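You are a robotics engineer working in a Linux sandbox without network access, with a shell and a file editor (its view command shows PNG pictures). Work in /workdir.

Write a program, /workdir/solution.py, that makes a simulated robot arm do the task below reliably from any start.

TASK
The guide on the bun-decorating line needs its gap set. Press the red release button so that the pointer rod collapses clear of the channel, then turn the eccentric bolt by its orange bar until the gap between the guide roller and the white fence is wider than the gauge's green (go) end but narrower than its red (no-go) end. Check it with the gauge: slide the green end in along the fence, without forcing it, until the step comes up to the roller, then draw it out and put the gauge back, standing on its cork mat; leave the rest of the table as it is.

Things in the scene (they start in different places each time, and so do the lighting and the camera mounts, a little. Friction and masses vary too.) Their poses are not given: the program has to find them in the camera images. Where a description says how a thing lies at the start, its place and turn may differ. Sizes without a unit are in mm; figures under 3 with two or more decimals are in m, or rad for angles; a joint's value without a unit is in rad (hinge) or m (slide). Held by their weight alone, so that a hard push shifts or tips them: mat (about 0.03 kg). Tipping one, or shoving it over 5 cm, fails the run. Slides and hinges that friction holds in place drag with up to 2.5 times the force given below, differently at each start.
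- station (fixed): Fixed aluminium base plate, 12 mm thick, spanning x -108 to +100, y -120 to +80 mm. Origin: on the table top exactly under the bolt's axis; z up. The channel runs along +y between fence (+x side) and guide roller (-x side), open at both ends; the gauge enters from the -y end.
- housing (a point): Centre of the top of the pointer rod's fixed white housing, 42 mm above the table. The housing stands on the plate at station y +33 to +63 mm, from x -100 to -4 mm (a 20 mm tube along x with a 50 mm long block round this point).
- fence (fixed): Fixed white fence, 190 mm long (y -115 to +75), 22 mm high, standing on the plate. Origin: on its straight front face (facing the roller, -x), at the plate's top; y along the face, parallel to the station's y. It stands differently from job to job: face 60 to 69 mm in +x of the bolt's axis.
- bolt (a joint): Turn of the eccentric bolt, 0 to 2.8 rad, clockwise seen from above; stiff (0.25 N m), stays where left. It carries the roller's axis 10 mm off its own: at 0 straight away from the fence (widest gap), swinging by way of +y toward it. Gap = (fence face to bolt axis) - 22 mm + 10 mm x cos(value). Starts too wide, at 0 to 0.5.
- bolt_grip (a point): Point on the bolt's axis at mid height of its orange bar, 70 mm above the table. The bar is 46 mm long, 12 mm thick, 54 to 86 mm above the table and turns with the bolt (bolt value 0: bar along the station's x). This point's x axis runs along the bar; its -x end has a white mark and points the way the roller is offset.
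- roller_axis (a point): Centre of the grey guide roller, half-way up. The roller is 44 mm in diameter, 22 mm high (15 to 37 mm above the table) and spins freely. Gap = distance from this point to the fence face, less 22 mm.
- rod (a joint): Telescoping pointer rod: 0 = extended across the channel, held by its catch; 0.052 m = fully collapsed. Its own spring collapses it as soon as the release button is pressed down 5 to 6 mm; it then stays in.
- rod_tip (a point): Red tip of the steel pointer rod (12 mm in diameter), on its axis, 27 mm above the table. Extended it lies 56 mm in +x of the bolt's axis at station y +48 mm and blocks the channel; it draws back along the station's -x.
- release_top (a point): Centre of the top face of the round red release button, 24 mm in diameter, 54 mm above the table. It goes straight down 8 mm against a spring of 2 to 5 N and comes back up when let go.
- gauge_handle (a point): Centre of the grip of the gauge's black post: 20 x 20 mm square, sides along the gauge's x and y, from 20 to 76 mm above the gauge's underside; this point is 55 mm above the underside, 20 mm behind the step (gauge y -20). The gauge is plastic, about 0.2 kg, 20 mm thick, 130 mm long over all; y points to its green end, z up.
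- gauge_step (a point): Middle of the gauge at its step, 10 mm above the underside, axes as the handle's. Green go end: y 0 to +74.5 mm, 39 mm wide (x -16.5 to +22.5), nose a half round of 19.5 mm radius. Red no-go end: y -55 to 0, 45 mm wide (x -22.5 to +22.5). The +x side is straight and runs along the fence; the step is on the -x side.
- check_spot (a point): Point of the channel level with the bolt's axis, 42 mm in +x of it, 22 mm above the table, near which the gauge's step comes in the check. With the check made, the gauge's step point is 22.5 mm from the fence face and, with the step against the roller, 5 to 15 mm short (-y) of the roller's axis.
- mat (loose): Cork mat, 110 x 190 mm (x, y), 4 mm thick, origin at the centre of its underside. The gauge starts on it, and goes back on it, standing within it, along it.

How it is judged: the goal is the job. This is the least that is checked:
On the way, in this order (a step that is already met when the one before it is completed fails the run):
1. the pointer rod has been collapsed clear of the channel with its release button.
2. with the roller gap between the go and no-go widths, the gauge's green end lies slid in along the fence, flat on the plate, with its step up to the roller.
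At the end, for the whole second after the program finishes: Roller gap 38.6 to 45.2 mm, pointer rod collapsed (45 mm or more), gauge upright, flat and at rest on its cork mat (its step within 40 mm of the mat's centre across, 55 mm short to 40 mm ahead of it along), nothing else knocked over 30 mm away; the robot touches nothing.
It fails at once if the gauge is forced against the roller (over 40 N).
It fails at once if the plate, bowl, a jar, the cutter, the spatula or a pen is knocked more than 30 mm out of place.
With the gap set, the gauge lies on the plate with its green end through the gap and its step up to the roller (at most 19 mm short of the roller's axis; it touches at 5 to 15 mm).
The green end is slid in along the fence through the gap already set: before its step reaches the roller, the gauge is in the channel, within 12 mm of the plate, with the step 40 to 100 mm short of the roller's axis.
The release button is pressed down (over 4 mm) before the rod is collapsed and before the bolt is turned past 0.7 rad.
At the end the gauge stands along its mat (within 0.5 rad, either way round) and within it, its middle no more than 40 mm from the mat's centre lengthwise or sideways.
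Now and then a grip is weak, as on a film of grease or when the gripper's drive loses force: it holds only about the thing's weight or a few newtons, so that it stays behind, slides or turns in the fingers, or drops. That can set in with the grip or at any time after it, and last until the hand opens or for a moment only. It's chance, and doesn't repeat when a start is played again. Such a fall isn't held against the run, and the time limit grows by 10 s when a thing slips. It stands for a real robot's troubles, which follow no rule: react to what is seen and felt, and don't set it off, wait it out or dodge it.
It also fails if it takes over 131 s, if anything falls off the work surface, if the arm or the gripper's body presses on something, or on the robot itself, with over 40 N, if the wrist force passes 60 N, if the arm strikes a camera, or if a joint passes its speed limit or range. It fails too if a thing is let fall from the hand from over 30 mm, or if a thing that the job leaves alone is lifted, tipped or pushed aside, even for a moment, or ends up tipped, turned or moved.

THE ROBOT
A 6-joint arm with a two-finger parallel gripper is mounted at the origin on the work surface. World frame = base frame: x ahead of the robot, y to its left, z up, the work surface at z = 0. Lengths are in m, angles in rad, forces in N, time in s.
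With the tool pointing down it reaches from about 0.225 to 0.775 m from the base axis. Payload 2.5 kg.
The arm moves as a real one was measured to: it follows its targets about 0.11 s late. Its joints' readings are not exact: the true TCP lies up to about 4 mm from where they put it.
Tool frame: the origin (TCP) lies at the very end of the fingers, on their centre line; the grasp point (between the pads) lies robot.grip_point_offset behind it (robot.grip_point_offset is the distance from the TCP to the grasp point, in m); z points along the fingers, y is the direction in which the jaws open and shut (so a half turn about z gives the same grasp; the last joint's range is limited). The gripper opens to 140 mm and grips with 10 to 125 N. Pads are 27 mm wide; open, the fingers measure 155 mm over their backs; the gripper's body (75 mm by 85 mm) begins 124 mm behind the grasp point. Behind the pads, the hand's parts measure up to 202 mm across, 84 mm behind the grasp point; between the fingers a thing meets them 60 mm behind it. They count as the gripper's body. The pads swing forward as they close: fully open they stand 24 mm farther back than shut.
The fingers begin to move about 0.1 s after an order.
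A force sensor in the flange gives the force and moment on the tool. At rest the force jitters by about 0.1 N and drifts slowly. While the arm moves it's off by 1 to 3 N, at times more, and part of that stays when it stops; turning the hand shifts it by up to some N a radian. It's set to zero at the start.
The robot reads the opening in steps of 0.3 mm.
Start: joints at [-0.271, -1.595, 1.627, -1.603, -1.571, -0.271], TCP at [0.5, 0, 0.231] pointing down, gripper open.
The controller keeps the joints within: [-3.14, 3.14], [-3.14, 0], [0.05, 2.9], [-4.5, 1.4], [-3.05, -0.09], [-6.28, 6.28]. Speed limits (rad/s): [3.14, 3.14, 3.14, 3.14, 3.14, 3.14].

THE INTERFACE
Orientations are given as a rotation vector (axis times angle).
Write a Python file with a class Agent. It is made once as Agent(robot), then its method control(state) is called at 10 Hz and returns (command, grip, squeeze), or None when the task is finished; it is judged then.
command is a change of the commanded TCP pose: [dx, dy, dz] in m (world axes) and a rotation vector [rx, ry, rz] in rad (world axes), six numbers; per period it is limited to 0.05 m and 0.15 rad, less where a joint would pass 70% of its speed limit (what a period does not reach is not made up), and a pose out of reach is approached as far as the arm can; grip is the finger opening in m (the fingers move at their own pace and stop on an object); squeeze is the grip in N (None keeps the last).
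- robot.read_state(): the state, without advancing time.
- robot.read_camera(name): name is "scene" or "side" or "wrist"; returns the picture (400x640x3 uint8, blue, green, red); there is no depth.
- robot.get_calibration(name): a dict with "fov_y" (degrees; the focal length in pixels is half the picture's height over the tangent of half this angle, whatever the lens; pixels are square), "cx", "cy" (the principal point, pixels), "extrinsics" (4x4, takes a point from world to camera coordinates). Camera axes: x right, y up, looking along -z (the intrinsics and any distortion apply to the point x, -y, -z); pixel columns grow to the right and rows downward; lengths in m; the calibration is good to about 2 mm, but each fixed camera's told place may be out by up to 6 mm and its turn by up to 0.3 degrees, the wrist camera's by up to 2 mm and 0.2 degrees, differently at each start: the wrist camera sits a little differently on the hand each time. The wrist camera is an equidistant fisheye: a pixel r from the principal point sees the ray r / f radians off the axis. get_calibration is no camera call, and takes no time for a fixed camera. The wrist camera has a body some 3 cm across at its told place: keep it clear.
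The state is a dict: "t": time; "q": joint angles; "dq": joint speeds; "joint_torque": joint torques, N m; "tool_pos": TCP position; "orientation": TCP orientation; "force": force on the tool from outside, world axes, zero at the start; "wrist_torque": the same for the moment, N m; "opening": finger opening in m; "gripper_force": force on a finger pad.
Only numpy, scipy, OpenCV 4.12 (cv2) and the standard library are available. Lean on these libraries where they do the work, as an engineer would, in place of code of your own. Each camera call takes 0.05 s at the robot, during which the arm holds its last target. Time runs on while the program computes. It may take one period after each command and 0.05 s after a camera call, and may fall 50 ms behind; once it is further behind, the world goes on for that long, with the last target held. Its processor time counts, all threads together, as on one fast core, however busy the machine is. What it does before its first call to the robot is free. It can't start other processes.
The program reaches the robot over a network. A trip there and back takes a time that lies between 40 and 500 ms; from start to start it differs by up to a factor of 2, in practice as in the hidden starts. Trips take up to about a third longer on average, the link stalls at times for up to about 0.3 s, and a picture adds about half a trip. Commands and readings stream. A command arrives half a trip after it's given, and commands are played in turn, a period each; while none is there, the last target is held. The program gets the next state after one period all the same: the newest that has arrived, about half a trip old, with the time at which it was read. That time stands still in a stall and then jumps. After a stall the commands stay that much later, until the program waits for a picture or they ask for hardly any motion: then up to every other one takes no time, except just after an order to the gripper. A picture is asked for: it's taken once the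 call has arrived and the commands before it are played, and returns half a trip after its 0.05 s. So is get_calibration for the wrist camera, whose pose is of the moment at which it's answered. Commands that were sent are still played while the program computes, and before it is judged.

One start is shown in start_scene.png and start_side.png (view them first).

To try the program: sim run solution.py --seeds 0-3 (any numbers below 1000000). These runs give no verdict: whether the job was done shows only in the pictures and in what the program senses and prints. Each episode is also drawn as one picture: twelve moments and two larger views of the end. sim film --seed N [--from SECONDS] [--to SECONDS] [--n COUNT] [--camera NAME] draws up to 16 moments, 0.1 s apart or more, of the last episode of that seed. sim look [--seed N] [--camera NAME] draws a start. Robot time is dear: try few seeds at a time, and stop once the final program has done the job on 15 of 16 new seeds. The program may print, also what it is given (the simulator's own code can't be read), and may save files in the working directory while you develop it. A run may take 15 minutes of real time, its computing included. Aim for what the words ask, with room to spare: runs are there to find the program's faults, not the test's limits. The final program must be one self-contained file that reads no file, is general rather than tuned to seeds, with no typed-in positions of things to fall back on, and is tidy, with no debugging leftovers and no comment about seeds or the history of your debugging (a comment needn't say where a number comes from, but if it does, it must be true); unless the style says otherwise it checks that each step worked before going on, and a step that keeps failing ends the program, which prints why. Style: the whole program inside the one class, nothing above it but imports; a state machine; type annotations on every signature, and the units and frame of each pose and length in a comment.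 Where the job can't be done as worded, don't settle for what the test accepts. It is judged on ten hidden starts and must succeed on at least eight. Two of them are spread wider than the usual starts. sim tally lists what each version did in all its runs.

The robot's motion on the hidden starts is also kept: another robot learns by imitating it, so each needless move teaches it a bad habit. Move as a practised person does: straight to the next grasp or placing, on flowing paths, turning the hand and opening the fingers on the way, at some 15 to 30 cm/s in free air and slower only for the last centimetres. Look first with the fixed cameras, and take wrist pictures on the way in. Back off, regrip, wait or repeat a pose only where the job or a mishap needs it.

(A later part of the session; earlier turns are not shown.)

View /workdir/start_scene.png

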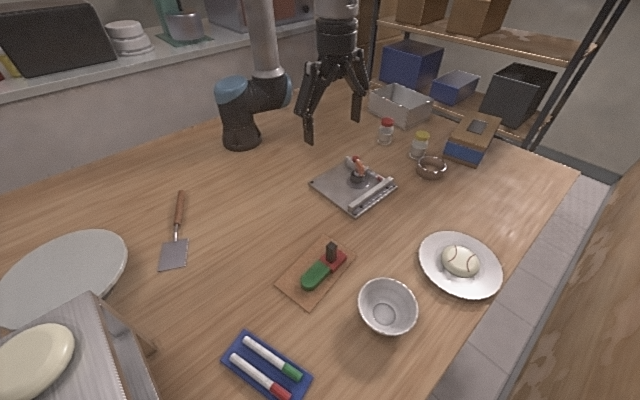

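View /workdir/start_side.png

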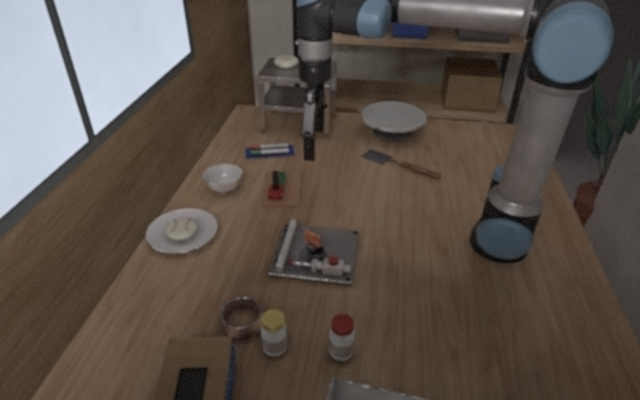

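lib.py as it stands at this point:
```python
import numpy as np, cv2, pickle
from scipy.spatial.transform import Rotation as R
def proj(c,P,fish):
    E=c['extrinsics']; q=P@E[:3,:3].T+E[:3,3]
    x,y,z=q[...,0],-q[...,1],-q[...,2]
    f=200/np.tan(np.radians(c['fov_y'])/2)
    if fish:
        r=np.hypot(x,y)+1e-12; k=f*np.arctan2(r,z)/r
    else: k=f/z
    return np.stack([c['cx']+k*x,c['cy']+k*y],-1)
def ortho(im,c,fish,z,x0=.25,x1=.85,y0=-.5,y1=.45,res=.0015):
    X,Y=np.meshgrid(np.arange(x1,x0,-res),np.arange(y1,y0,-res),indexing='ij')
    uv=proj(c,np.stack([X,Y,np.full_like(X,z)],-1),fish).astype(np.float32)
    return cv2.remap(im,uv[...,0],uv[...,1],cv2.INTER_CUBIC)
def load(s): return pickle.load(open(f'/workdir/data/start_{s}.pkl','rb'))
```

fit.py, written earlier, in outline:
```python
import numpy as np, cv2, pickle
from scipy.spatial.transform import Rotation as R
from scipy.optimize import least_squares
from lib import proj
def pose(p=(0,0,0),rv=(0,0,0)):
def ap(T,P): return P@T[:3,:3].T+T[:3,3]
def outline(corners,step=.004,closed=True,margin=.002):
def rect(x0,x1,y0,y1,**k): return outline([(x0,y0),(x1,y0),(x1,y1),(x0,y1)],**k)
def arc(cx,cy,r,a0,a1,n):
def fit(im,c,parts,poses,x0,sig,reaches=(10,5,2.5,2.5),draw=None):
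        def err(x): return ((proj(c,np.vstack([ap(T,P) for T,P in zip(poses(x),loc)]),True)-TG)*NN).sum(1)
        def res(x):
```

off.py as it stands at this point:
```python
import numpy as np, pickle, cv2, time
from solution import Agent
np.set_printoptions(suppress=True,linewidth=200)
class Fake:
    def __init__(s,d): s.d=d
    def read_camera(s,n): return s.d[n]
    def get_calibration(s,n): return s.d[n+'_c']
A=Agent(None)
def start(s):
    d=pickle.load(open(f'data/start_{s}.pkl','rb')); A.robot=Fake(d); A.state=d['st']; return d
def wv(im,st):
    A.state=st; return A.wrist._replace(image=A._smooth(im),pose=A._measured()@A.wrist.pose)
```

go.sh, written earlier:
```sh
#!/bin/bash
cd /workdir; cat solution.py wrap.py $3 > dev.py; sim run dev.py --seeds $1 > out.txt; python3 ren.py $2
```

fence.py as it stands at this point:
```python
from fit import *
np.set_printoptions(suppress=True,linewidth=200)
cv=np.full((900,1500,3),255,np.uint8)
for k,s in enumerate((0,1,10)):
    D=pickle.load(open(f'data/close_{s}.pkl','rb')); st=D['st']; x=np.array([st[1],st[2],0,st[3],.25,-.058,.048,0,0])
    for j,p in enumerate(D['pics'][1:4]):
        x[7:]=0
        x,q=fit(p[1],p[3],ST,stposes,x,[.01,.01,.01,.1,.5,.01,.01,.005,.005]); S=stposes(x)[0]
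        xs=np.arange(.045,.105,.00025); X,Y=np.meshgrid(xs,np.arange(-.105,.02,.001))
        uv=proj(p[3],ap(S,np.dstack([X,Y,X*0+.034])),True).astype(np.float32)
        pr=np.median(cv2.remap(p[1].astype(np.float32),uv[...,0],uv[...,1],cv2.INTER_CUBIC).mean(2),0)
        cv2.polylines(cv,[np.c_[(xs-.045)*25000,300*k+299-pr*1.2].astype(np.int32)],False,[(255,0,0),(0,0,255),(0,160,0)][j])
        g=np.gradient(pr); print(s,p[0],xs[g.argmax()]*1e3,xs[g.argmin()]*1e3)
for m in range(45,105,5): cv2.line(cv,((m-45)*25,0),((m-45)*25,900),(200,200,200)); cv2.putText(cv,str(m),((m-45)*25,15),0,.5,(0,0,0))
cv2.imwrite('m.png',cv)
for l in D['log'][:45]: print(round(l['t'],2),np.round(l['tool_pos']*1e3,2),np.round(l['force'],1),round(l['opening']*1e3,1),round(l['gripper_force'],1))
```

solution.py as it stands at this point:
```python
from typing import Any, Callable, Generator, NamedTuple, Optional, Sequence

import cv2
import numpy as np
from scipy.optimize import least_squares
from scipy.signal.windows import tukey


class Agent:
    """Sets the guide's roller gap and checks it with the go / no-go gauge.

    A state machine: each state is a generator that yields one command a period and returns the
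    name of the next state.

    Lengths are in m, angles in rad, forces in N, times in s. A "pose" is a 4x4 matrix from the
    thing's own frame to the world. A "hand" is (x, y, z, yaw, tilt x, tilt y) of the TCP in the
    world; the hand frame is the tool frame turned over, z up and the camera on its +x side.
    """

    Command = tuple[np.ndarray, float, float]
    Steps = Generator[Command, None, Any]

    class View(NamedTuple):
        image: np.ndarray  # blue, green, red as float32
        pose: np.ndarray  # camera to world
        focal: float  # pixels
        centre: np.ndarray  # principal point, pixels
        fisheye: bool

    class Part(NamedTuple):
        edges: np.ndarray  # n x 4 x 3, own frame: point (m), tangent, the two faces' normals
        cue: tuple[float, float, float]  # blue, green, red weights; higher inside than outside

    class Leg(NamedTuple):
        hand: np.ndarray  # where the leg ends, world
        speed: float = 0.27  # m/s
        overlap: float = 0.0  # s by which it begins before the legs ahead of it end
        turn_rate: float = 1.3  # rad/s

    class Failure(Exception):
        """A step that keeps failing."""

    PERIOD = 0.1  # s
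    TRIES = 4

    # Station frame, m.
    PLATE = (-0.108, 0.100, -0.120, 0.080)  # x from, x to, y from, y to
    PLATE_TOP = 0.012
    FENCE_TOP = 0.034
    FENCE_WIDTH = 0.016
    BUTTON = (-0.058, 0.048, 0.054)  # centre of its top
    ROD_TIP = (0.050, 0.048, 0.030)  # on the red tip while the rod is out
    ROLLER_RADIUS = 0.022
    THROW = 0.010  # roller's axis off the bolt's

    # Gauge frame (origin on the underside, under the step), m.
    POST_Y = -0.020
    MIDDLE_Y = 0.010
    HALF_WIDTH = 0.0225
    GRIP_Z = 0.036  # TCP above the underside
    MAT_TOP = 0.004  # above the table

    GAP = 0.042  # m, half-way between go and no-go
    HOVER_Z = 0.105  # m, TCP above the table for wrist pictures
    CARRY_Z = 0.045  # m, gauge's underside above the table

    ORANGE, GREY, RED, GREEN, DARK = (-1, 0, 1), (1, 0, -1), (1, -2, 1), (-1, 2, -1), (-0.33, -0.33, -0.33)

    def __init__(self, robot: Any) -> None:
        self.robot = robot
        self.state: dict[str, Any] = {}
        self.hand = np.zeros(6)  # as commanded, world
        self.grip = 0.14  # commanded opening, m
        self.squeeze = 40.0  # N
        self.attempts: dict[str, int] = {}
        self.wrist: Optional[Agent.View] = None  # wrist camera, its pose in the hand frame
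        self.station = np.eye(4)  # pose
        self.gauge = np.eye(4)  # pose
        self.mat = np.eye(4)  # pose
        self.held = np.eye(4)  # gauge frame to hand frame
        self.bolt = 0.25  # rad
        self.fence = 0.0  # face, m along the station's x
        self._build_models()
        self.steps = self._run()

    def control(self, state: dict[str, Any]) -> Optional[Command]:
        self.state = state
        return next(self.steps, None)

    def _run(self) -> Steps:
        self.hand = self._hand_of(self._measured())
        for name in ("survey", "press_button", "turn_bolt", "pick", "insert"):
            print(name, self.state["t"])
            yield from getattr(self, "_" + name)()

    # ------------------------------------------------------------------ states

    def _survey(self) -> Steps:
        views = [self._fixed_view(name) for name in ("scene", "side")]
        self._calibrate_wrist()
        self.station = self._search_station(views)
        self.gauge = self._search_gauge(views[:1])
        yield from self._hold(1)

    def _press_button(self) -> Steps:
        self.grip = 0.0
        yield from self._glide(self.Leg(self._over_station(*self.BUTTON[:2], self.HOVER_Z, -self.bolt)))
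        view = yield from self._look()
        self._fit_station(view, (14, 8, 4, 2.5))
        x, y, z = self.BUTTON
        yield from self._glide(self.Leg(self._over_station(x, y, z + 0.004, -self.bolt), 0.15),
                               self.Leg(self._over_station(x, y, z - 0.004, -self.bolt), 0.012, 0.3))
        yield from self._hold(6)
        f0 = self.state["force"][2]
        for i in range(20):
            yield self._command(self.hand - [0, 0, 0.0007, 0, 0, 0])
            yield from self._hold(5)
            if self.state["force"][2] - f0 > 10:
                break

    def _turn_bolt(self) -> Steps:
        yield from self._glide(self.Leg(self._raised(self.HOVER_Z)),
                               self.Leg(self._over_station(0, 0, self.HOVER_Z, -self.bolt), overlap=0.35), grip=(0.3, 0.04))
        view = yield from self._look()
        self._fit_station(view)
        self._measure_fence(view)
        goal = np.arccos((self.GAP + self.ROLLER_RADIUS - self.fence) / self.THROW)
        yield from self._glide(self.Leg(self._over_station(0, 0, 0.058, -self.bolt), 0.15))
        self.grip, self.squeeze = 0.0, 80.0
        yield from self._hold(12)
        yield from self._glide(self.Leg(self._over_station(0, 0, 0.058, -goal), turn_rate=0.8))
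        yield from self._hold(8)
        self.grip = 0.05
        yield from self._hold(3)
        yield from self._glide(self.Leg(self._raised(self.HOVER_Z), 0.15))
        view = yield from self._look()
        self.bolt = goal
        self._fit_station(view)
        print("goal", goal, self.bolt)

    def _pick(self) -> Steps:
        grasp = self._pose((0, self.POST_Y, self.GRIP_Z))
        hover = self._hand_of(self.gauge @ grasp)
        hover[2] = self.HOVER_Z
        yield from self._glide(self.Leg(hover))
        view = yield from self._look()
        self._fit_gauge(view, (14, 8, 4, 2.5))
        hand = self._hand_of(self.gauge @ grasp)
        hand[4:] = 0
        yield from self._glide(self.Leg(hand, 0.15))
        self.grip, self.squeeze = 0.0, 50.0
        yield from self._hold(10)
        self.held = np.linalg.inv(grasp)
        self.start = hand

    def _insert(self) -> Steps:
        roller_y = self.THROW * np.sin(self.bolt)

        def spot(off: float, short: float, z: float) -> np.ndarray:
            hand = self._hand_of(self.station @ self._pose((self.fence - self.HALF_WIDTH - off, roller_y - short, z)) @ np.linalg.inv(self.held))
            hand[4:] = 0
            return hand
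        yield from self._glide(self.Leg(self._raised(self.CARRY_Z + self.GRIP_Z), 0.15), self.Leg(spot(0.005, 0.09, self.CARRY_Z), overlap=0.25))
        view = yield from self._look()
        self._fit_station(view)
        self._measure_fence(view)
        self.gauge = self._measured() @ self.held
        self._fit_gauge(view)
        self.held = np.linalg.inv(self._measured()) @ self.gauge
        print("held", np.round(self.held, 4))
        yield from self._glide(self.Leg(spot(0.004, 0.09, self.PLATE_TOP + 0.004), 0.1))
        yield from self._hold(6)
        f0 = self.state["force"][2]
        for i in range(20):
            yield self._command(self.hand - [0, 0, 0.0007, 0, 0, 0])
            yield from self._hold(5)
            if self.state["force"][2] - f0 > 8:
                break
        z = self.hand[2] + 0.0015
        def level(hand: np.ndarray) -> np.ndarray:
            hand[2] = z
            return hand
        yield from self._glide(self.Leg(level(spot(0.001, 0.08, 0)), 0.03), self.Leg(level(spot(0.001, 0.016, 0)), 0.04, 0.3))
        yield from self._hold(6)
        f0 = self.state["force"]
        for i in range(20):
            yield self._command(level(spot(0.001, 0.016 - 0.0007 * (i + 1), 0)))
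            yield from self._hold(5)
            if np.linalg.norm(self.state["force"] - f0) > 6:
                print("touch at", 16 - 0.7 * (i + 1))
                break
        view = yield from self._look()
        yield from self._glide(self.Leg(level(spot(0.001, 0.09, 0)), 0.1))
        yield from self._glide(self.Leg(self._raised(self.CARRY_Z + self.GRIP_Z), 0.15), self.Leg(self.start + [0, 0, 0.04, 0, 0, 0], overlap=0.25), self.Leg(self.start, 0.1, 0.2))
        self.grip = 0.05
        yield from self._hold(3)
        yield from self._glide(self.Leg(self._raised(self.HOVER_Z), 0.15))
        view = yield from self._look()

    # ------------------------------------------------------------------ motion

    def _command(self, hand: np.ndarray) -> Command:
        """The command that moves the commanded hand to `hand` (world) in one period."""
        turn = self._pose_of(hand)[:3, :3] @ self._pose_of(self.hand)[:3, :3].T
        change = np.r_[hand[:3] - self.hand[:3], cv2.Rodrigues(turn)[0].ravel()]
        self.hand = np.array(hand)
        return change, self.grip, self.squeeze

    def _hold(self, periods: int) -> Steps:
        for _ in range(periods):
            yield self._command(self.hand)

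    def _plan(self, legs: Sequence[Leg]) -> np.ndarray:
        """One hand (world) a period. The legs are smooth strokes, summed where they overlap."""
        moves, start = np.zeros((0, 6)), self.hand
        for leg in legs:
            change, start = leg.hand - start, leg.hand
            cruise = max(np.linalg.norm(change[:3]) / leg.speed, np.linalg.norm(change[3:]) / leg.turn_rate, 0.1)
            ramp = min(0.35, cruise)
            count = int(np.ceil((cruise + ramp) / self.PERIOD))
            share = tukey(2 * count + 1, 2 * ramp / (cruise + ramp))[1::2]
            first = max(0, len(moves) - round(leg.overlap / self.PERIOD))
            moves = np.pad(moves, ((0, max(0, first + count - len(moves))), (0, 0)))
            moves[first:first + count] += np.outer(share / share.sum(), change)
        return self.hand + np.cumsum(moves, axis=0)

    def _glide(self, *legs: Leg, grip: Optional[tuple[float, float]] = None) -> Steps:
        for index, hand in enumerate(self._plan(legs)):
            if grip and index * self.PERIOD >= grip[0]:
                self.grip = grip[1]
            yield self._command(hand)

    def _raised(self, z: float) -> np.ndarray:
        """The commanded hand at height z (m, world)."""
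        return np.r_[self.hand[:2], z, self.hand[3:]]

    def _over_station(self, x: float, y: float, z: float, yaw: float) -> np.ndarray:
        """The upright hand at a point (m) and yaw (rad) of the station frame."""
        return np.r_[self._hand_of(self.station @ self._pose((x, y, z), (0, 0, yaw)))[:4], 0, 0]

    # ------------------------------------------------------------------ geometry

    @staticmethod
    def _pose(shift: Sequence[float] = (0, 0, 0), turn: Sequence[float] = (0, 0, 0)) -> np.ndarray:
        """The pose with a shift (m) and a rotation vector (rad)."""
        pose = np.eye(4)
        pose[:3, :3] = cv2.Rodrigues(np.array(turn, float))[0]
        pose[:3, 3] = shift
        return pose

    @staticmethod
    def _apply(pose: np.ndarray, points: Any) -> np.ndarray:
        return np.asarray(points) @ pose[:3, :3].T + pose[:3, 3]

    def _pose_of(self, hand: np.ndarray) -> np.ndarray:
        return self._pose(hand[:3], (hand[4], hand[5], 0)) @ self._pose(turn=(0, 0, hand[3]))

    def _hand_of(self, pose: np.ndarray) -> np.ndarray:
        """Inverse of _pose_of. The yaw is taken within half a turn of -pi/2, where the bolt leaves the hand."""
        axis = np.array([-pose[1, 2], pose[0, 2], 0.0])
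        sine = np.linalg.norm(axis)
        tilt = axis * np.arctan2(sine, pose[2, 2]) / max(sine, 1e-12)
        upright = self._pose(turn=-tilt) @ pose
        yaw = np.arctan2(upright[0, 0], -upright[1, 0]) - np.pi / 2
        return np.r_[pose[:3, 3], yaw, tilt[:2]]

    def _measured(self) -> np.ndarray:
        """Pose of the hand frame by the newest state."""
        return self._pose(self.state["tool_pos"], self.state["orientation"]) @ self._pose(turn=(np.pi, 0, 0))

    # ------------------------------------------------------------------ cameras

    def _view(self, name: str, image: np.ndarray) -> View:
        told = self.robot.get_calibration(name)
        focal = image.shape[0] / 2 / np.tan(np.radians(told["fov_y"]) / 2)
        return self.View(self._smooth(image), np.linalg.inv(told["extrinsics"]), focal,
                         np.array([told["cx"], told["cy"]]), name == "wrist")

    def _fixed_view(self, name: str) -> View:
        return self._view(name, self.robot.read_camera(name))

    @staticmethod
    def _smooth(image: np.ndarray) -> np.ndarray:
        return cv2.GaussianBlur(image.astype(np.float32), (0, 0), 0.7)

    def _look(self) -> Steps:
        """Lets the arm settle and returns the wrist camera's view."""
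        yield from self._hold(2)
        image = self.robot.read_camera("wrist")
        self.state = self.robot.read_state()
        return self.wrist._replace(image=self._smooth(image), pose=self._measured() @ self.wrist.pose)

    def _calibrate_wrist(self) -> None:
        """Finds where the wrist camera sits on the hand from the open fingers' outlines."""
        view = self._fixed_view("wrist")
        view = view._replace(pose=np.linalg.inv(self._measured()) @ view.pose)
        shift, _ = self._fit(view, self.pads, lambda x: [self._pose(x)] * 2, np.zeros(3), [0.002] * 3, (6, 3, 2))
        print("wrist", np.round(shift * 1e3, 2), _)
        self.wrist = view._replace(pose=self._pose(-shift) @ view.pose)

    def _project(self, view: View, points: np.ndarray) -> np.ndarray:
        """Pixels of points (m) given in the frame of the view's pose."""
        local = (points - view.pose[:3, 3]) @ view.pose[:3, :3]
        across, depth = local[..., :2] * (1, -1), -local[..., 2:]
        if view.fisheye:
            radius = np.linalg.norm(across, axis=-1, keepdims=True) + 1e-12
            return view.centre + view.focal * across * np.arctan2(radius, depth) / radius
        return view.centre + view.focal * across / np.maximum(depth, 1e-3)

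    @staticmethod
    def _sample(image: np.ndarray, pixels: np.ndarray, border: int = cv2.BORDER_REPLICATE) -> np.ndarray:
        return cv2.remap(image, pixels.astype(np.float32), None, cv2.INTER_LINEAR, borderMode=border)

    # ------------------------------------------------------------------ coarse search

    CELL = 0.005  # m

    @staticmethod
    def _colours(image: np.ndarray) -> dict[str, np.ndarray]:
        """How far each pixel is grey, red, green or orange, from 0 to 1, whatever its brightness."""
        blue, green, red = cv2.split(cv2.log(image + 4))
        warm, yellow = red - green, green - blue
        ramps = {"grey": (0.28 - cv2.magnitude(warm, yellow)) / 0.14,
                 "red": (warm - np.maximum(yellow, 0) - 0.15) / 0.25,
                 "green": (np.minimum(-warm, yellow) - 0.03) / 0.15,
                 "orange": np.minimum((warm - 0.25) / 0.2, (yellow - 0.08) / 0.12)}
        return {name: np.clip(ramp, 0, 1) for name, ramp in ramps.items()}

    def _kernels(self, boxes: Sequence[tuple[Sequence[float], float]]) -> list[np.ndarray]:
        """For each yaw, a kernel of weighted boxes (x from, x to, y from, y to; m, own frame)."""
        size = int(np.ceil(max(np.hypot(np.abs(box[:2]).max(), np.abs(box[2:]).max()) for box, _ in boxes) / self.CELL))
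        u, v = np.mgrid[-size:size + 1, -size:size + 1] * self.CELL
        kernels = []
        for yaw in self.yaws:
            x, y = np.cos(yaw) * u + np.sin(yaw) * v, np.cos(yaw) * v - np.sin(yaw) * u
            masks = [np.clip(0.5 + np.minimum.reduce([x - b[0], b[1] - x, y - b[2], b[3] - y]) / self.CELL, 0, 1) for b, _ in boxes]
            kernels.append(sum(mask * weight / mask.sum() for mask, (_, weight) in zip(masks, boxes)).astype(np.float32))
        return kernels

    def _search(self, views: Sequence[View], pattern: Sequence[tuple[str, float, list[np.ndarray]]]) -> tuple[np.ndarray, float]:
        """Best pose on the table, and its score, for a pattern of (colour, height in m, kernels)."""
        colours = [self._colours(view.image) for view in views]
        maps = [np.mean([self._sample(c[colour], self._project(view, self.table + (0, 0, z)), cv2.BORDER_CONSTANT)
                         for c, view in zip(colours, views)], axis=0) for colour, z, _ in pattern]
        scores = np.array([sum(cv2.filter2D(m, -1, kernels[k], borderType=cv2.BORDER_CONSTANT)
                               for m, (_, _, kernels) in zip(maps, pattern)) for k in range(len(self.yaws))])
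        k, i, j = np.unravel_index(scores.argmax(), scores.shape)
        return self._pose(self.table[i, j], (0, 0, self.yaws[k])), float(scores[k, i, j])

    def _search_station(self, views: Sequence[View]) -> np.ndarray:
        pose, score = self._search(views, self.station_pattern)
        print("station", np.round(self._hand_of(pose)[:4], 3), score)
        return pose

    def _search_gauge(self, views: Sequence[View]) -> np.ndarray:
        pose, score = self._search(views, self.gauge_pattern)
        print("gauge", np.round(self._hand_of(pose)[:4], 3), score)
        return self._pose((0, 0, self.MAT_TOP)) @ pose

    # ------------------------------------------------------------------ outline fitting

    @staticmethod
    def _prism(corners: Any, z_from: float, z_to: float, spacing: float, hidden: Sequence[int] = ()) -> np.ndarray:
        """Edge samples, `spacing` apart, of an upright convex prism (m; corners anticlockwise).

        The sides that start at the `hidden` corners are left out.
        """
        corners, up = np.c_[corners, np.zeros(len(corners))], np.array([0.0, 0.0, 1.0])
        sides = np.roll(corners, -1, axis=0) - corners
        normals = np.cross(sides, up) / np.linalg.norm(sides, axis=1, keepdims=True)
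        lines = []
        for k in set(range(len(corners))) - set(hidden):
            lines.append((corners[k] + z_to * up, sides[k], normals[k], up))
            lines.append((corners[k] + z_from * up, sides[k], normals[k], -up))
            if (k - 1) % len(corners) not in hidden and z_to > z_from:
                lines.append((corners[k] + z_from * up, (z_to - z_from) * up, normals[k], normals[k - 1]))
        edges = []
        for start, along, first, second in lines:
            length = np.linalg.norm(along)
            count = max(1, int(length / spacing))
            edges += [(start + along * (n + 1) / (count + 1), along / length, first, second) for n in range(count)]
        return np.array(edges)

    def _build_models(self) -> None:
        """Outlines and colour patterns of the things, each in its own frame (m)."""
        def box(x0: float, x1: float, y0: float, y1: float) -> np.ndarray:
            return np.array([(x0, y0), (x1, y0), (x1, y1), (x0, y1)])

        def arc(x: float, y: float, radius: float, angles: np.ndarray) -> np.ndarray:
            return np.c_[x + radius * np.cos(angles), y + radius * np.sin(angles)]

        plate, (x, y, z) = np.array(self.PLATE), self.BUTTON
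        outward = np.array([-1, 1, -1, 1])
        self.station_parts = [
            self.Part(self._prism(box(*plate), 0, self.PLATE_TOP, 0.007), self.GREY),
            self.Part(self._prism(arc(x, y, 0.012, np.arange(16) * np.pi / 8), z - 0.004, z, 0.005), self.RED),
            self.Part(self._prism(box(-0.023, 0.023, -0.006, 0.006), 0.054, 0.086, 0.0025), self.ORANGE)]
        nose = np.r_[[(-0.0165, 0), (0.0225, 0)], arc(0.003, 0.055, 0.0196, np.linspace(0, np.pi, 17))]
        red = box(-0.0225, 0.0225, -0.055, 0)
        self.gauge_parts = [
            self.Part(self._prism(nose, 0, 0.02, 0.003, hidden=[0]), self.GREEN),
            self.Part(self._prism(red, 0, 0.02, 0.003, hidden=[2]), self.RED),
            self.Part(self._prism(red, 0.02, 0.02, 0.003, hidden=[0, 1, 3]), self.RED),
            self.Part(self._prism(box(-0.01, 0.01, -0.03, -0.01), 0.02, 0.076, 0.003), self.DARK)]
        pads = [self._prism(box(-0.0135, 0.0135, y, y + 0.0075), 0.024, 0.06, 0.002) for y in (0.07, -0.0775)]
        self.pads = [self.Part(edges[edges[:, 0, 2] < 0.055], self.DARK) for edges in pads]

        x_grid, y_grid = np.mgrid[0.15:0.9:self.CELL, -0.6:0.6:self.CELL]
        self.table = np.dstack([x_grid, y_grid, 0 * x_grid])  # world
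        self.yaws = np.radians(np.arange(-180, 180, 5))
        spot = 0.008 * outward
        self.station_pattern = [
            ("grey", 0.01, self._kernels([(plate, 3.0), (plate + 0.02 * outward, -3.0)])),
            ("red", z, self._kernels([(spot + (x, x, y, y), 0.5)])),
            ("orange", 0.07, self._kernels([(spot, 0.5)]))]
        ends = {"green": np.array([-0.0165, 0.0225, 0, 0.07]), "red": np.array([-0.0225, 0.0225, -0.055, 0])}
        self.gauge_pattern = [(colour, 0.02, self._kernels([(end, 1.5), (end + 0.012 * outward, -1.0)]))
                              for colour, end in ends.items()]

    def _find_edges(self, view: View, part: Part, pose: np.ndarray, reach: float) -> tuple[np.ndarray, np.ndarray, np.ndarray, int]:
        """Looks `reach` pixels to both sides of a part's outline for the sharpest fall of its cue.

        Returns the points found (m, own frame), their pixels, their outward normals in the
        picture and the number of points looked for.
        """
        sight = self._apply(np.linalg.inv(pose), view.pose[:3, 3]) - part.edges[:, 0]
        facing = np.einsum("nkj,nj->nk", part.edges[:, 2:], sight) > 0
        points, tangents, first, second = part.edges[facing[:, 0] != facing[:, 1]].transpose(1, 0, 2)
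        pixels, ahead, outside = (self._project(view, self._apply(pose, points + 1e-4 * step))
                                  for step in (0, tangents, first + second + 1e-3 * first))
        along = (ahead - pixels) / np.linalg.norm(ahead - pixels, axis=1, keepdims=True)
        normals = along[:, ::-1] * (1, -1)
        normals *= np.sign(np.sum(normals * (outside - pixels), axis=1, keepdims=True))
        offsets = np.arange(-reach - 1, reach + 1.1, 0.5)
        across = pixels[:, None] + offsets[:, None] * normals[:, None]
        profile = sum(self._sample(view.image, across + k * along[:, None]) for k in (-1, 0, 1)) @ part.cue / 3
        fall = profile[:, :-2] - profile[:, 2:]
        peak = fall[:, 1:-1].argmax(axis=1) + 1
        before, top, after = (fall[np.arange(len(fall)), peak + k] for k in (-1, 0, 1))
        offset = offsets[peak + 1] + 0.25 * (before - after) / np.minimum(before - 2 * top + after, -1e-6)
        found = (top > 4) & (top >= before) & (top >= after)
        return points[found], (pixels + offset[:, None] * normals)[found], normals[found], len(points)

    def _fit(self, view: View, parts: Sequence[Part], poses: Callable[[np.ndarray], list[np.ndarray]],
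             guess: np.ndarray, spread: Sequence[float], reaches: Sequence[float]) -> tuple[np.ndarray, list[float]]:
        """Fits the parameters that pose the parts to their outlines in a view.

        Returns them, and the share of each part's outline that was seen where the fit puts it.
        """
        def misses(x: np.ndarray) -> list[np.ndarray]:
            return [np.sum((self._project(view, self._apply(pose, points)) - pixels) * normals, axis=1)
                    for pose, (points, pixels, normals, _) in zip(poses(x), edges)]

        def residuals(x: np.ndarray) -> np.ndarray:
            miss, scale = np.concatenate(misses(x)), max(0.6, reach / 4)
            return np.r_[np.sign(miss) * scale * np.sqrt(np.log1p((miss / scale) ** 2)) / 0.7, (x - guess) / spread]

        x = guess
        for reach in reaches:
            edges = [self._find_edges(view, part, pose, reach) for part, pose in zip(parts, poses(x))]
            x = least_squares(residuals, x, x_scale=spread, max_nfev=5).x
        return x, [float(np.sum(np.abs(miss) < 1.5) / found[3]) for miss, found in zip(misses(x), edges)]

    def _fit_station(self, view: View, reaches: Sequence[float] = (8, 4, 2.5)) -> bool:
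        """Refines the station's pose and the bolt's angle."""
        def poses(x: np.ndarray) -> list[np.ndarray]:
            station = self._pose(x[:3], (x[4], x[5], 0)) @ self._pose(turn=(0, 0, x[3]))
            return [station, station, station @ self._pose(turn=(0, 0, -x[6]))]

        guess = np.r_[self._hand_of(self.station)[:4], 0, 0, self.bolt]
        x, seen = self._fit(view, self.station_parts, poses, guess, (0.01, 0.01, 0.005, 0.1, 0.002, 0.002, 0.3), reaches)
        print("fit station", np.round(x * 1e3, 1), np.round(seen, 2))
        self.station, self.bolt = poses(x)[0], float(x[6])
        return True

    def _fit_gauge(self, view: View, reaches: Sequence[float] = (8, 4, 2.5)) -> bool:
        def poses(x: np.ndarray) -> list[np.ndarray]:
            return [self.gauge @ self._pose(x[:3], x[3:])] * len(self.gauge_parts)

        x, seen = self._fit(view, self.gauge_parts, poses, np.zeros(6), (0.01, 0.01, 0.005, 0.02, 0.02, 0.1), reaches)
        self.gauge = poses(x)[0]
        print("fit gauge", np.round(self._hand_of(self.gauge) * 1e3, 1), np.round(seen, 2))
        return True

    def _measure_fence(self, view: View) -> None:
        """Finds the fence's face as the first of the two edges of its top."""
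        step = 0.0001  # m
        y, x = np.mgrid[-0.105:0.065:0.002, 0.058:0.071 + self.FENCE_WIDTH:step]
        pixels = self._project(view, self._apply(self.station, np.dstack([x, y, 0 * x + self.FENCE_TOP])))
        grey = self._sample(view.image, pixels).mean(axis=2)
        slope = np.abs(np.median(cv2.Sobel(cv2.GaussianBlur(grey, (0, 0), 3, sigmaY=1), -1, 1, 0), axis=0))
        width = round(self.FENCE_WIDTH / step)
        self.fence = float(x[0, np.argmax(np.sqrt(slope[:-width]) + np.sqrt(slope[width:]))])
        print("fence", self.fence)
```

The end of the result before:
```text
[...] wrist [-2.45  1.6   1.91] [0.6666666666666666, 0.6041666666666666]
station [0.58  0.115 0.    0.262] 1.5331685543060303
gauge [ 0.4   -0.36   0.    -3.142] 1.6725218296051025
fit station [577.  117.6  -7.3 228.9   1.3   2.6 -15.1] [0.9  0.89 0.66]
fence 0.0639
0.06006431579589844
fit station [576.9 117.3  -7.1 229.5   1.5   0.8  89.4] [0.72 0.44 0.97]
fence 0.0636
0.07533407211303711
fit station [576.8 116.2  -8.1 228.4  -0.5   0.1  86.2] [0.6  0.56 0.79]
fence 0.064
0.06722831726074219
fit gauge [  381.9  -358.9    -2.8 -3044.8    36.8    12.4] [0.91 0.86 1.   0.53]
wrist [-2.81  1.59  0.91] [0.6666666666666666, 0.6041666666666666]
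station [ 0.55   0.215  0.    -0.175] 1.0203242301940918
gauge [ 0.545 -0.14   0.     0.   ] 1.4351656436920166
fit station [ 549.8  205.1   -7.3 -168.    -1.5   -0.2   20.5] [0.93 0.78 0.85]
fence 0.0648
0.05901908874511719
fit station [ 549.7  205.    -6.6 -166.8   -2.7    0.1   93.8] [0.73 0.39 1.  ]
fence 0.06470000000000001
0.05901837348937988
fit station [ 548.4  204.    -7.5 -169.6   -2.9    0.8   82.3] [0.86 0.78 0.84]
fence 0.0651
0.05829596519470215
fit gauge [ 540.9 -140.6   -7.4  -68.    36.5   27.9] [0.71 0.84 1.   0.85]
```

```bash
cd /workdir; cat > ba.py <<'E'
import numpy as np,cv2,pickle,itertools
from lib import proj
from fit import pose,ap
from scipy.optimize import least_squares
np.set_printoptions(suppress=True,linewidth=200,precision=2)
# table-plane correspondences by patch matching in top-down views
def corr(p,q,z=0.):
    res=.0008
    X,Y=np.meshgrid(np.arange(.2,.9,res),np.arange(-.55,.55,res),indexing='ij'); P=np.dstack([X,Y,X*0+z])
    O=[];M=[]
    for k in (p,q):
        uv=proj(k[3],P,True).astype(np.float32); im=k[1].astype(np.float32)
        b,g,r=cv2.split(im); wood=((r-b>25)&(r-g<55)&(g>70)&(r>g+8)).astype(np.uint8); wood[215:,60:520]=0
        gr=cv2.remap(im.mean(2),uv,None,cv2.INTER_CUBIC); O.append(cv2.GaussianBlur(gr,(0,0),1)-cv2.GaussianBlur(gr,(0,0),5)); M.append(cv2.remap(wood,uv,None,cv2.INTER_NEAREST))
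    m=cv2.erode(M[0]&M[1],np.ones((75,75),np.uint8),borderValue=0); out=[]
    for i in range(50,X.shape[0]-50,20):
      for j in range(50,X.shape[1]-50,20):
        if not m[i,j]: continue
        c=cv2.matchTemplate(O[1][i-44:i+45,j-44:j+45],O[0][i-32:i+33,j-32:j+33],cv2.TM_CCOEFF_NORMED)
        a,b=np.unravel_index(c.argmax(),c.shape)
        if c[a,b]<.6 or min(a,b)<1 or max(a,b)>23: continue
        H=-np.array([[c[a+1,b]+c[a-1,b]-2*c[a,b],(c[a+1,b+1]+c[a-1,b-1]-c[a+1,b-1]-c[a-1,b+1])/4],[0,c[a,b+1]+c[a,b-1]-2*c[a,b]]]); H[1,0]=H[0,1]
        w,V=np.linalg.eigh(H)
        if w[0]<=0: continue
        d=np.array([a-12,b-12])+np.linalg.solve(H,[(c[a+1,b]-c[a-1,b])/2,(c[a,b+1]-c[a,b-1])/2])
        if np.abs(d-[a-12,b-12]).max()>1.5: continue
        W=(V*np.sqrt(w)).T/np.sqrt(w[1])
        out.append((proj(p[3],P[i,j],True),proj(q[3],P[i,j]+[d[0]*res,d[1]*res,0],True),W))
    return [np.array(k) for k in zip(*out)]
def back(c,uv,I,dT,pl):
    f=200/np.tan(np.radians(c['fov_y'])/2)*(1+I[0]); m=(uv-[c['cx']+I[1],c['cy']+I[2]])/f; r=np.linalg.norm(m,axis=1); th=r*(1+I[3]*r*r)
    d=np.c_[m[:,0]/r*np.sin(th),-m[:,1]/r*np.sin(th),-np.cos(th)]
    T=np.linalg.inv(c['extrinsics'])@dT; d=d@T[:3,:3].T; o=T[:3,3]; n=np.array([pl[1],pl[2],1])
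    t=(pl[0]+.5*pl[1]-o@n)/(d@n); return (o+t[:,None]*d)[:,:2]
C=[]
for s in (0,1,10):
    P=pickle.load(open(f'data/close_{s}.pkl','rb'))['pics']
    C.append([(P[a][3],P[b][3],corr(P[a],P[b])) for a,b in itertools.combinations(range(5),2)])
    C[-1]=[c for c in C[-1] if len(c[2])]; print([len(c[2][0]) for c in C[-1]])
def res(x,sI):
    out=[x[:4]/sI]
    for k,cs in enumerate(C):
        y=x[4+9*k:13+9*k]; dT=pose(y[:3],y[3:6]); out.append(y/([.002]*3+[.003]*3+[.004,.005,.005]))
        for a,b,(u,v,W) in cs: out.append(np.einsum('nij,nj->ni',W,back(a,u,x[:4],dT,y[6:])-back(b,v,x[:4],dT,y[6:])).ravel()/.0005)
    return np.concatenate(out)
for sI in ([1e-6,1e-4,1e-4,1e-6],[.03,5,5,1e-6],[.03,5,5,.05]):
    r=least_squares(res,np.zeros(31),args=(np.array(sI),),loss='soft_l1',x_scale='jac')
    print('cost',r.cost,len(r.fun),'f%,cx,cy,k',r.x[:4]*[100,1,1,100]); print(r.x[4:].reshape(3,9)*1e3)
E
python3 ba.py
```

```text
[87, 257, 57, 298, 150, 6, 52, 30, 162, 53]
[265, 264, 22, 151, 220, 14, 39, 10, 32, 33]
[109, 277, 46, 336, 205, 9, 50, 36, 190, 46]
cost 1434.6592375472287 7043 f%,cx,cy,k [ 0.  0. -0. -0.]
[[-0.9   0.2   0.4   3.44 -2.21 -6.26 -1.44  4.28  2.42]
 [-0.28  3.18  0.73  0.49 -2.2  -5.57 -1.09 13.55  3.18]
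 [ 3.73 -0.96  0.02  1.09  0.52 -5.39 -0.93  3.72 -6.13]]
cost 1349.77689558555 7043 f%,cx,cy,k [ 0.38  1.27  0.63 -0.  ]
[[-0.51  0.17  0.71  1.75 -6.   -7.08 -3.04  4.77  2.1 ]
 [ 0.18  2.83  1.17 -0.34 -5.29 -5.06 -2.97 10.63  1.63]
 [ 3.91 -1.11  0.31  0.57 -2.79 -5.69 -2.48  3.47 -6.08]]
cost 1326.2834779509217 7043 f%,cx,cy,k [ 0.05  1.37  0.87 -0.24]
[[-0.98 -0.05  0.53  1.8  -6.64 -6.83 -2.38  6.43  1.76]
 [ 0.22  2.82  0.94 -1.87 -5.67 -5.24 -1.99 12.75  1.64]
 [ 3.46 -0.85  0.18 -0.83 -3.31 -5.87 -1.53  5.12 -6.66]]
```

```bash
cd /workdir; cat >> off.py <<'E'
def overlay(im,v,parts,poses,k=6,pad=15,size=(900,600)):
    dr=cv2.resize(im,None,fx=k,fy=k,interpolation=cv2.INTER_CUBIC); al=[]
    for part,T in zip(parts,poses):
        P,px,n,_=A._find_edges(v,part,T,3); uv=A._project(v,A._apply(T,P)); al.append(uv)
        for u in uv: cv2.circle(dr,tuple(((u+.5)*k).astype(int)),2,(255,255,0),-1)
        for u in px: cv2.circle(dr,tuple(((u+.5)*k).astype(int)),2,(0,255,255),-1)
    al=np.vstack(al); c=(al.min(0)+al.max(0))/2*k
    return cv2.getRectSubPix(dr,size,tuple(map(float,c)))
E
python3 - <<'E'
from off import *
o=[]
for s in (0,1,10):
    d=start(s); next(A._survey())
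    D=pickle.load(open(f'data/close_{s}.pkl','rb'))
    p=D['pics'][4]; v=wv(p[1],p[2]); A._fit_gauge(v,(14,8,4,2.5));A._fit_gauge(v)
    o.append(np.hstack([overlay(p[1],v,A.gauge_parts,[A.gauge]*4,size=(900,500))]+[overlay(d['wrist'],A.wrist,[q],[np.eye(4)],size=(400,500)) for q in A.pads]))
cv2.imwrite('m.png',np.vstack(o))
E
```

View /workdir/m.png

```text
wrist [ 0.25 -0.51  3.12] [0.6041666666666666, 0.6666666666666666]
station [ 0.51   0.18   0.    -0.262] 1.1121160984039307
gauge [ 0.48 -0.12  0.   -3.84] 1.6090919971466064
fit gauge [  476.8  -114.5    -5.3 -3676.2    28.5    27.2] [0.71 0.86 1.   0.68]
fit gauge [  476.8  -114.4    -5.2 -3675.7    31.4    29.1] [0.71 0.84 1.   0.68]
wrist [-2.45  1.6   1.91] [0.6666666666666666, 0.6041666666666666]
station [0.58  0.115 0.    0.262] 1.5331685543060303
gauge [ 0.4   -0.36   0.    -3.142] 1.6725218296051025
fit gauge [  381.9  -358.9    -2.8 -3044.8    36.8    12.4] [0.91 0.86 1.   0.53]
fit gauge [  381.8  -359.     -3.2 -3038.9    11.6     8.9] [0.93 0.86 1.   0.63]
wrist [-2.81  1.59  0.91] [0.6666666666666666, 0.6041666666666666]
station [ 0.55   0.215  0.    -0.175] 1.0203242301940918
gauge [ 0.545 -0.14   0.     0.   ] 1.4351656436920166
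fit gauge [ 540.9 -140.6   -7.4  -68.    36.5   27.9] [0.71 0.84 1.   0.85]
fit gauge [ 540.3 -139.9   -9.5  -68.7   44.4   25.7] [0.74 0.61 1.   0.8 ]
```

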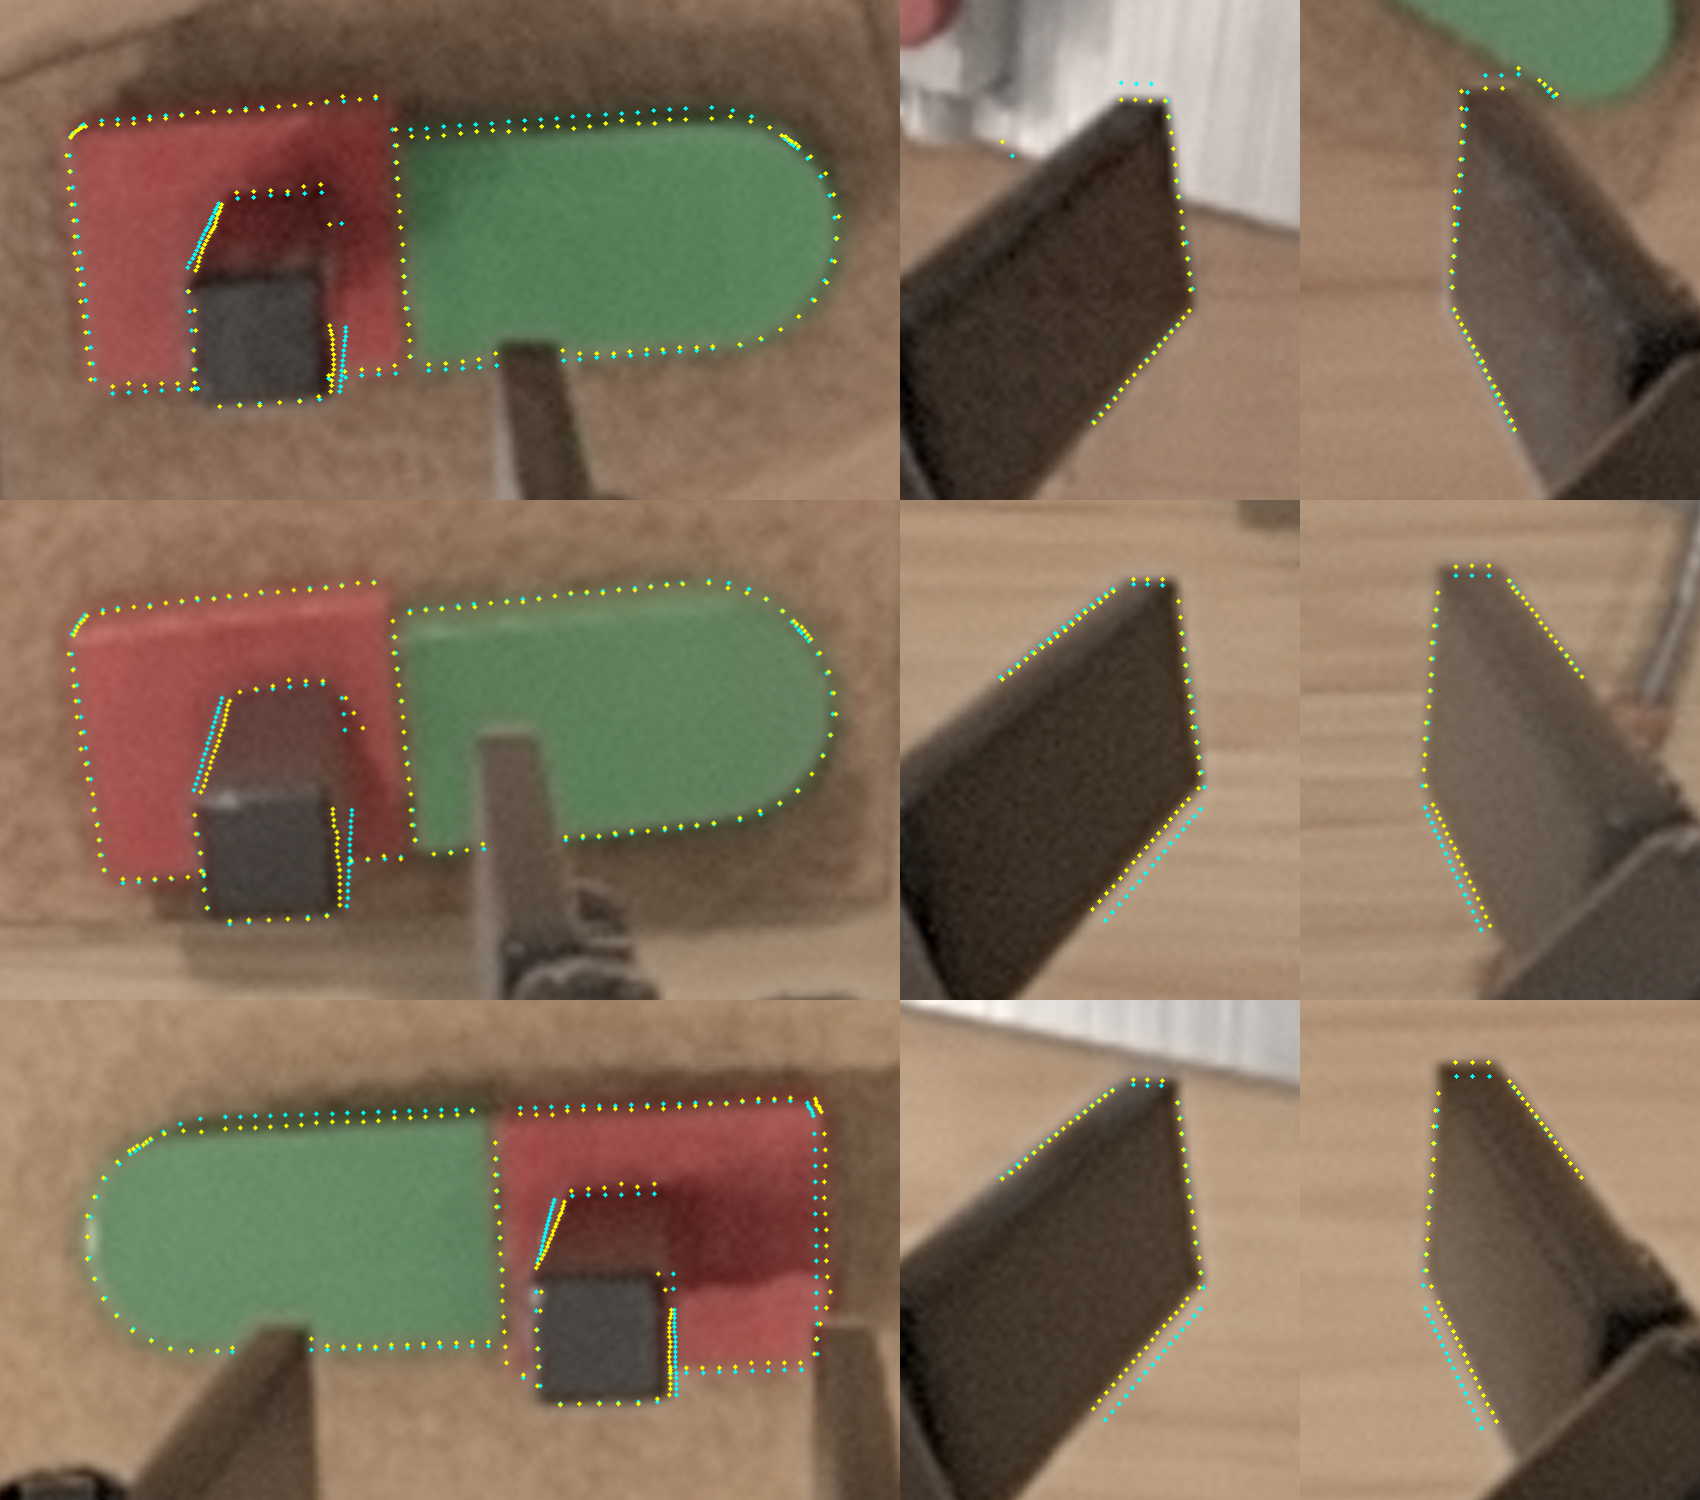

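```bash
cd /workdir; python3 - <<'E'
from off import *
import io,contextlib
def box(x0,x1,y0,y1): return np.array([(x0, y0), (x1, y0), (x1, y1), (x0, y1)])
for hw,th,zt in ((.0125,.0075,.026),(.012,.0075,.026),(.0125,.0065,.026),(.012,.0065,.026),(.0125,.0065,.027),(.0115,.0065,.026)):
    pads=[A._prism(box(-hw,hw,y,y+th),zt,.06,.002) for y in (.07,-.07-th)]
    pads=[A.Part(e[e[:,0,2]<.055],A.DARK) for e in pads]; out=[]
    for s in range(12):
        d=start(s); v=A._view('wrist',d['wrist']); v=v._replace(pose=np.linalg.inv(A._measured())@v.pose)
        x,q=A._fit(v,pads,lambda x:[A._pose(x)]*2,np.zeros(3),[.002]*3,(6,3,2))
        m=[]
        for p in pads:
            P,px,n,_=A._find_edges(v,p,A._pose(x),2); m+=list(((A._project(v,P+x)-px)*n).sum(1))
        out.append([*x*1e3,np.mean(q),np.median(np.abs(m))])
    out=np.array(out); print(hw,th,zt,out.mean(0).round(2),out.std(0).round(2)); print(out[[0,1,10]].round(2))
E
```

```text
0.0125 0.0075 0.026 [-0.68  0.25  0.02  0.94  0.38] [0.89 0.78 0.86 0.07 0.09]
[[-1.32 -0.31  0.8   0.97  0.55]
 [-1.21  1.72 -0.15  1.    0.2 ]
 [-1.53  1.62 -1.11  0.97  0.3 ]]
0.012 0.0075 0.026 [-0.72  0.18  0.08  0.95  0.17] [0.83 0.75 0.86 0.01 0.06]
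[[-1.35 -0.39  0.89  0.96  0.26]
 [-1.26  1.65 -0.1   0.97  0.2 ]
 [-1.37  1.47 -1.    0.97  0.17]]
0.0125 0.0065 0.026 [-0.28  0.12  0.11  0.99  0.18] [0.81 0.75 0.84 0.02 0.05]
[[-0.92 -0.43  0.88  0.99  0.22]
 [-0.89  1.61 -0.04  1.    0.23]
 [-0.94  1.36 -0.81  1.    0.15]]
0.012 0.0065 0.026 [-0.19  0.15  0.05  0.99  0.33] [0.79 0.77 0.86 0.01 0.08]
[[-0.75 -0.4   0.81  1.    0.26]
 [-0.74  1.7  -0.16  1.    0.49]
 [-0.7   1.47 -1.02  1.    0.27]]
0.0125 0.0065 0.027 [-0.27  0.13 -0.86  0.99  0.18] [0.81 0.75 0.84 0.03 0.05]
[[-0.93 -0.42 -0.11  0.99  0.22]
 [-0.88  1.61 -1.01  1.    0.23]
 [-0.93  1.37 -1.79  1.    0.15]]
0.0115 0.0065 0.026 [0.21 0.21 0.01 0.83 0.48] [0.82 0.77 0.88 0.08 0.17]
[[-0.33 -0.25  0.73  0.84  0.43]
 [-0.08  1.64 -0.16  0.74  0.8 ]
 [-0.25  1.61 -1.08  0.82  0.6 ]]
```

```bash
cd /workdir; python3 - <<'E'
s=open('solution.py').read()
s=s.replace("box(-0.0135, 0.0135, y, y + 0.0075), 0.024, 0.06, 0.002) for y in (0.07, -0.0775)","box(-0.0125, 0.0125, y, y + 0.0065), 0.026, 0.06, 0.002) for y in (0.07, -0.0765)")
s=s.replace("self._prism(box(*plate), 0,","self._prism(box(*plate - 0.0013 * outward), 0,")
s=s.replace("(colour, 0.02, self._kernels","(colour, 0.014, self._kernels")
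s=s.replace("(0.01, 0.01, 0.005, 0.02, 0.02, 0.1)","(0.01, 0.01, 0.0002, 0.002, 0.002, 0.1)")
open('solution.py','w').write(s)
E
python3 - <<'E'
from off import *
for s in (0,1,10):
    start(s); next(A._survey()); A.bolt=.25
    D=pickle.load(open(f'data/close_{s}.pkl','rb'))
    for p in D['pics'][1:4]:
        v=wv(p[1],p[2]); t=time.time(); A._fit_station(v,(14,8,4,2.5)); A._measure_fence(v)
    p=D['pics'][4]; A._fit_gauge(wv(p[1],p[2]),(14,8,4,2.5))
E
./go.sh 2 a
```

```text
wrist [-0.92 -0.43  0.88] [1.0, 0.9777777777777777]
station [ 0.51   0.18   0.    -0.262] 1.1121160984039307
gauge [ 0.475 -0.115  0.    -3.752] 1.6145355701446533
fit station [ 511.4  173.9   -1.6 -232.6   -0.6   -1.5  491.9] [0.92 0.56 0.53]
fence 0.06670000000000001
fit station [ 512.1  173.2   -0.2 -237.1   -2.7    0.7  402.3] [0.76 0.33 0.94]
fence 0.06670000000000001
fit station [ 512.   172.5   -1.4 -236.3   -0.3    0.3  473. ] [0.82 0.22 0.72]
fence 0.0666
fit gauge [  477.8  -116.1     3.9 -3691.5     0.2     0.1] [0.55 0.68 1.   0.38]
wrist [-0.89  1.61 -0.04] [1.0, 1.0]
station [0.58  0.115 0.    0.262] 1.5331685543060303
gauge [ 0.395 -0.36   0.    -3.142] 1.6575520038604736
fit station [575.6 117.8  -1.2 228.7   1.6   2.7 -37.7] [0.9  0.67 0.51]
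fence 0.06280000000000001
fit station [576.5 117.   -1.2 229.4   2.8   1.2  92.4] [0.72 0.44 0.91]
fence 0.0627
fit station [576.5 116.9  -2.1 228.4  -0.2   0.4  43.6] [0.6  0.5  0.72]
fence 0.0629
fit gauge [  381.6  -359.4     3.7 -3043.6     0.5     1.2] [0.86 0.86 1.   0.43]
wrist [-0.94  1.36 -0.81] [1.0, 1.0]
station [ 0.55   0.215  0.    -0.175] 1.0203242301940918
gauge [ 0.545 -0.135  0.     0.   ] 1.43101167678833
fit station [ 548.3  206.2   -1.4 -167.7   -0.7   -0.8    4.2] [0.93 0.61 0.68]
fence 0.06380000000000001
fit station [ 549.   205.3   -0.7 -166.3   -1.3   -0.1   97.2] [0.72 0.61 0.99]
fence 0.0637
fit station [ 548.6  204.9   -1.7 -170.    -0.8    0.6   81.9] [0.86 0.5  0.71]
fence 0.0641
fit gauge [ 540.  -141.9    3.9  -61.9    0.1   -0. ] [0.55 0.63 1.   0.45]
seed 2: ran (51.17 s, 0.57 s of it while the program computed)
  peaks (forces smoothed over 0.04 s; joint_speed as a share of its limit): {'wrist_N': 24.92, 'joint_speed': 0.58}
  printed:
    survey 0.0
    wrist [-1.26 -0.12 -0.37] [1.0, 1.0]
    station [ 0.505  0.11   0.    -0.175] 1.1670044660568237
    gauge [ 0.475 -0.225  0.    -0.087] 1.6791279315948486
    press_button 2.2083
    fit station [ 497.2  104.1   -0.7 -199.4   -0.7   -0.7  446.1] [0.9  0.56 0.68]
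    turn_bolt 11.5917
    fit station [ 4.979e+02  1.032e+02 -4.000e-01 -2.021e+02 -2.300e+00  1.500e+00
      5.095e+02] [0.78 0.78 0.85]
    fence 0.0645
    fit station [ 4.9720e+02  1.0360e+02 -9.0000e-01 -2.0150e+02  6.0000e-01  1.2000e+00
      1.6644e+03] [0.8  0.17 0.72]
    goal 1.6208171836006666 1.664404660127525
    pick 19.3833
    fit gauge [ 4.681e+02 -2.261e+02  3.900e+00 -1.728e+02  6.000e-01 -1.000e-01] [0.57 0.56 1.   0.53]
    insert 23.625
    fit station [ 4.9750e+02  1.0240e+02 -7.0000e-01 -2.0250e+02  1.0000e+00 -1.0000e+00
      1.5408e+03] [0.49 0.28 0.31]
    fence 0.0651
    fit gauge [ 5.160e+02  1.880e+01  4.370e+01 -2.024e+02 -3.000e-01  1.100e+00] [0.38 0.67 0.4  0.22]
    held [[ 1.00e+00  9.00e-04  3.00e-04 -1.40e-03]
     [-9.00e-04  1.00e+00  5.00e-04  2.08e-02]
     [-3.00e-04 -5.00e-04  1.00e+00 -3.60e-02]
     [ 0.00e+00  0.00e+00  0.00e+00  1.00e+00]]
    touch at 4.100000000000001
    FILE 02da9d
seed 2 drawn, picture: /workdir/pics/film_18_2.png
1 run
```

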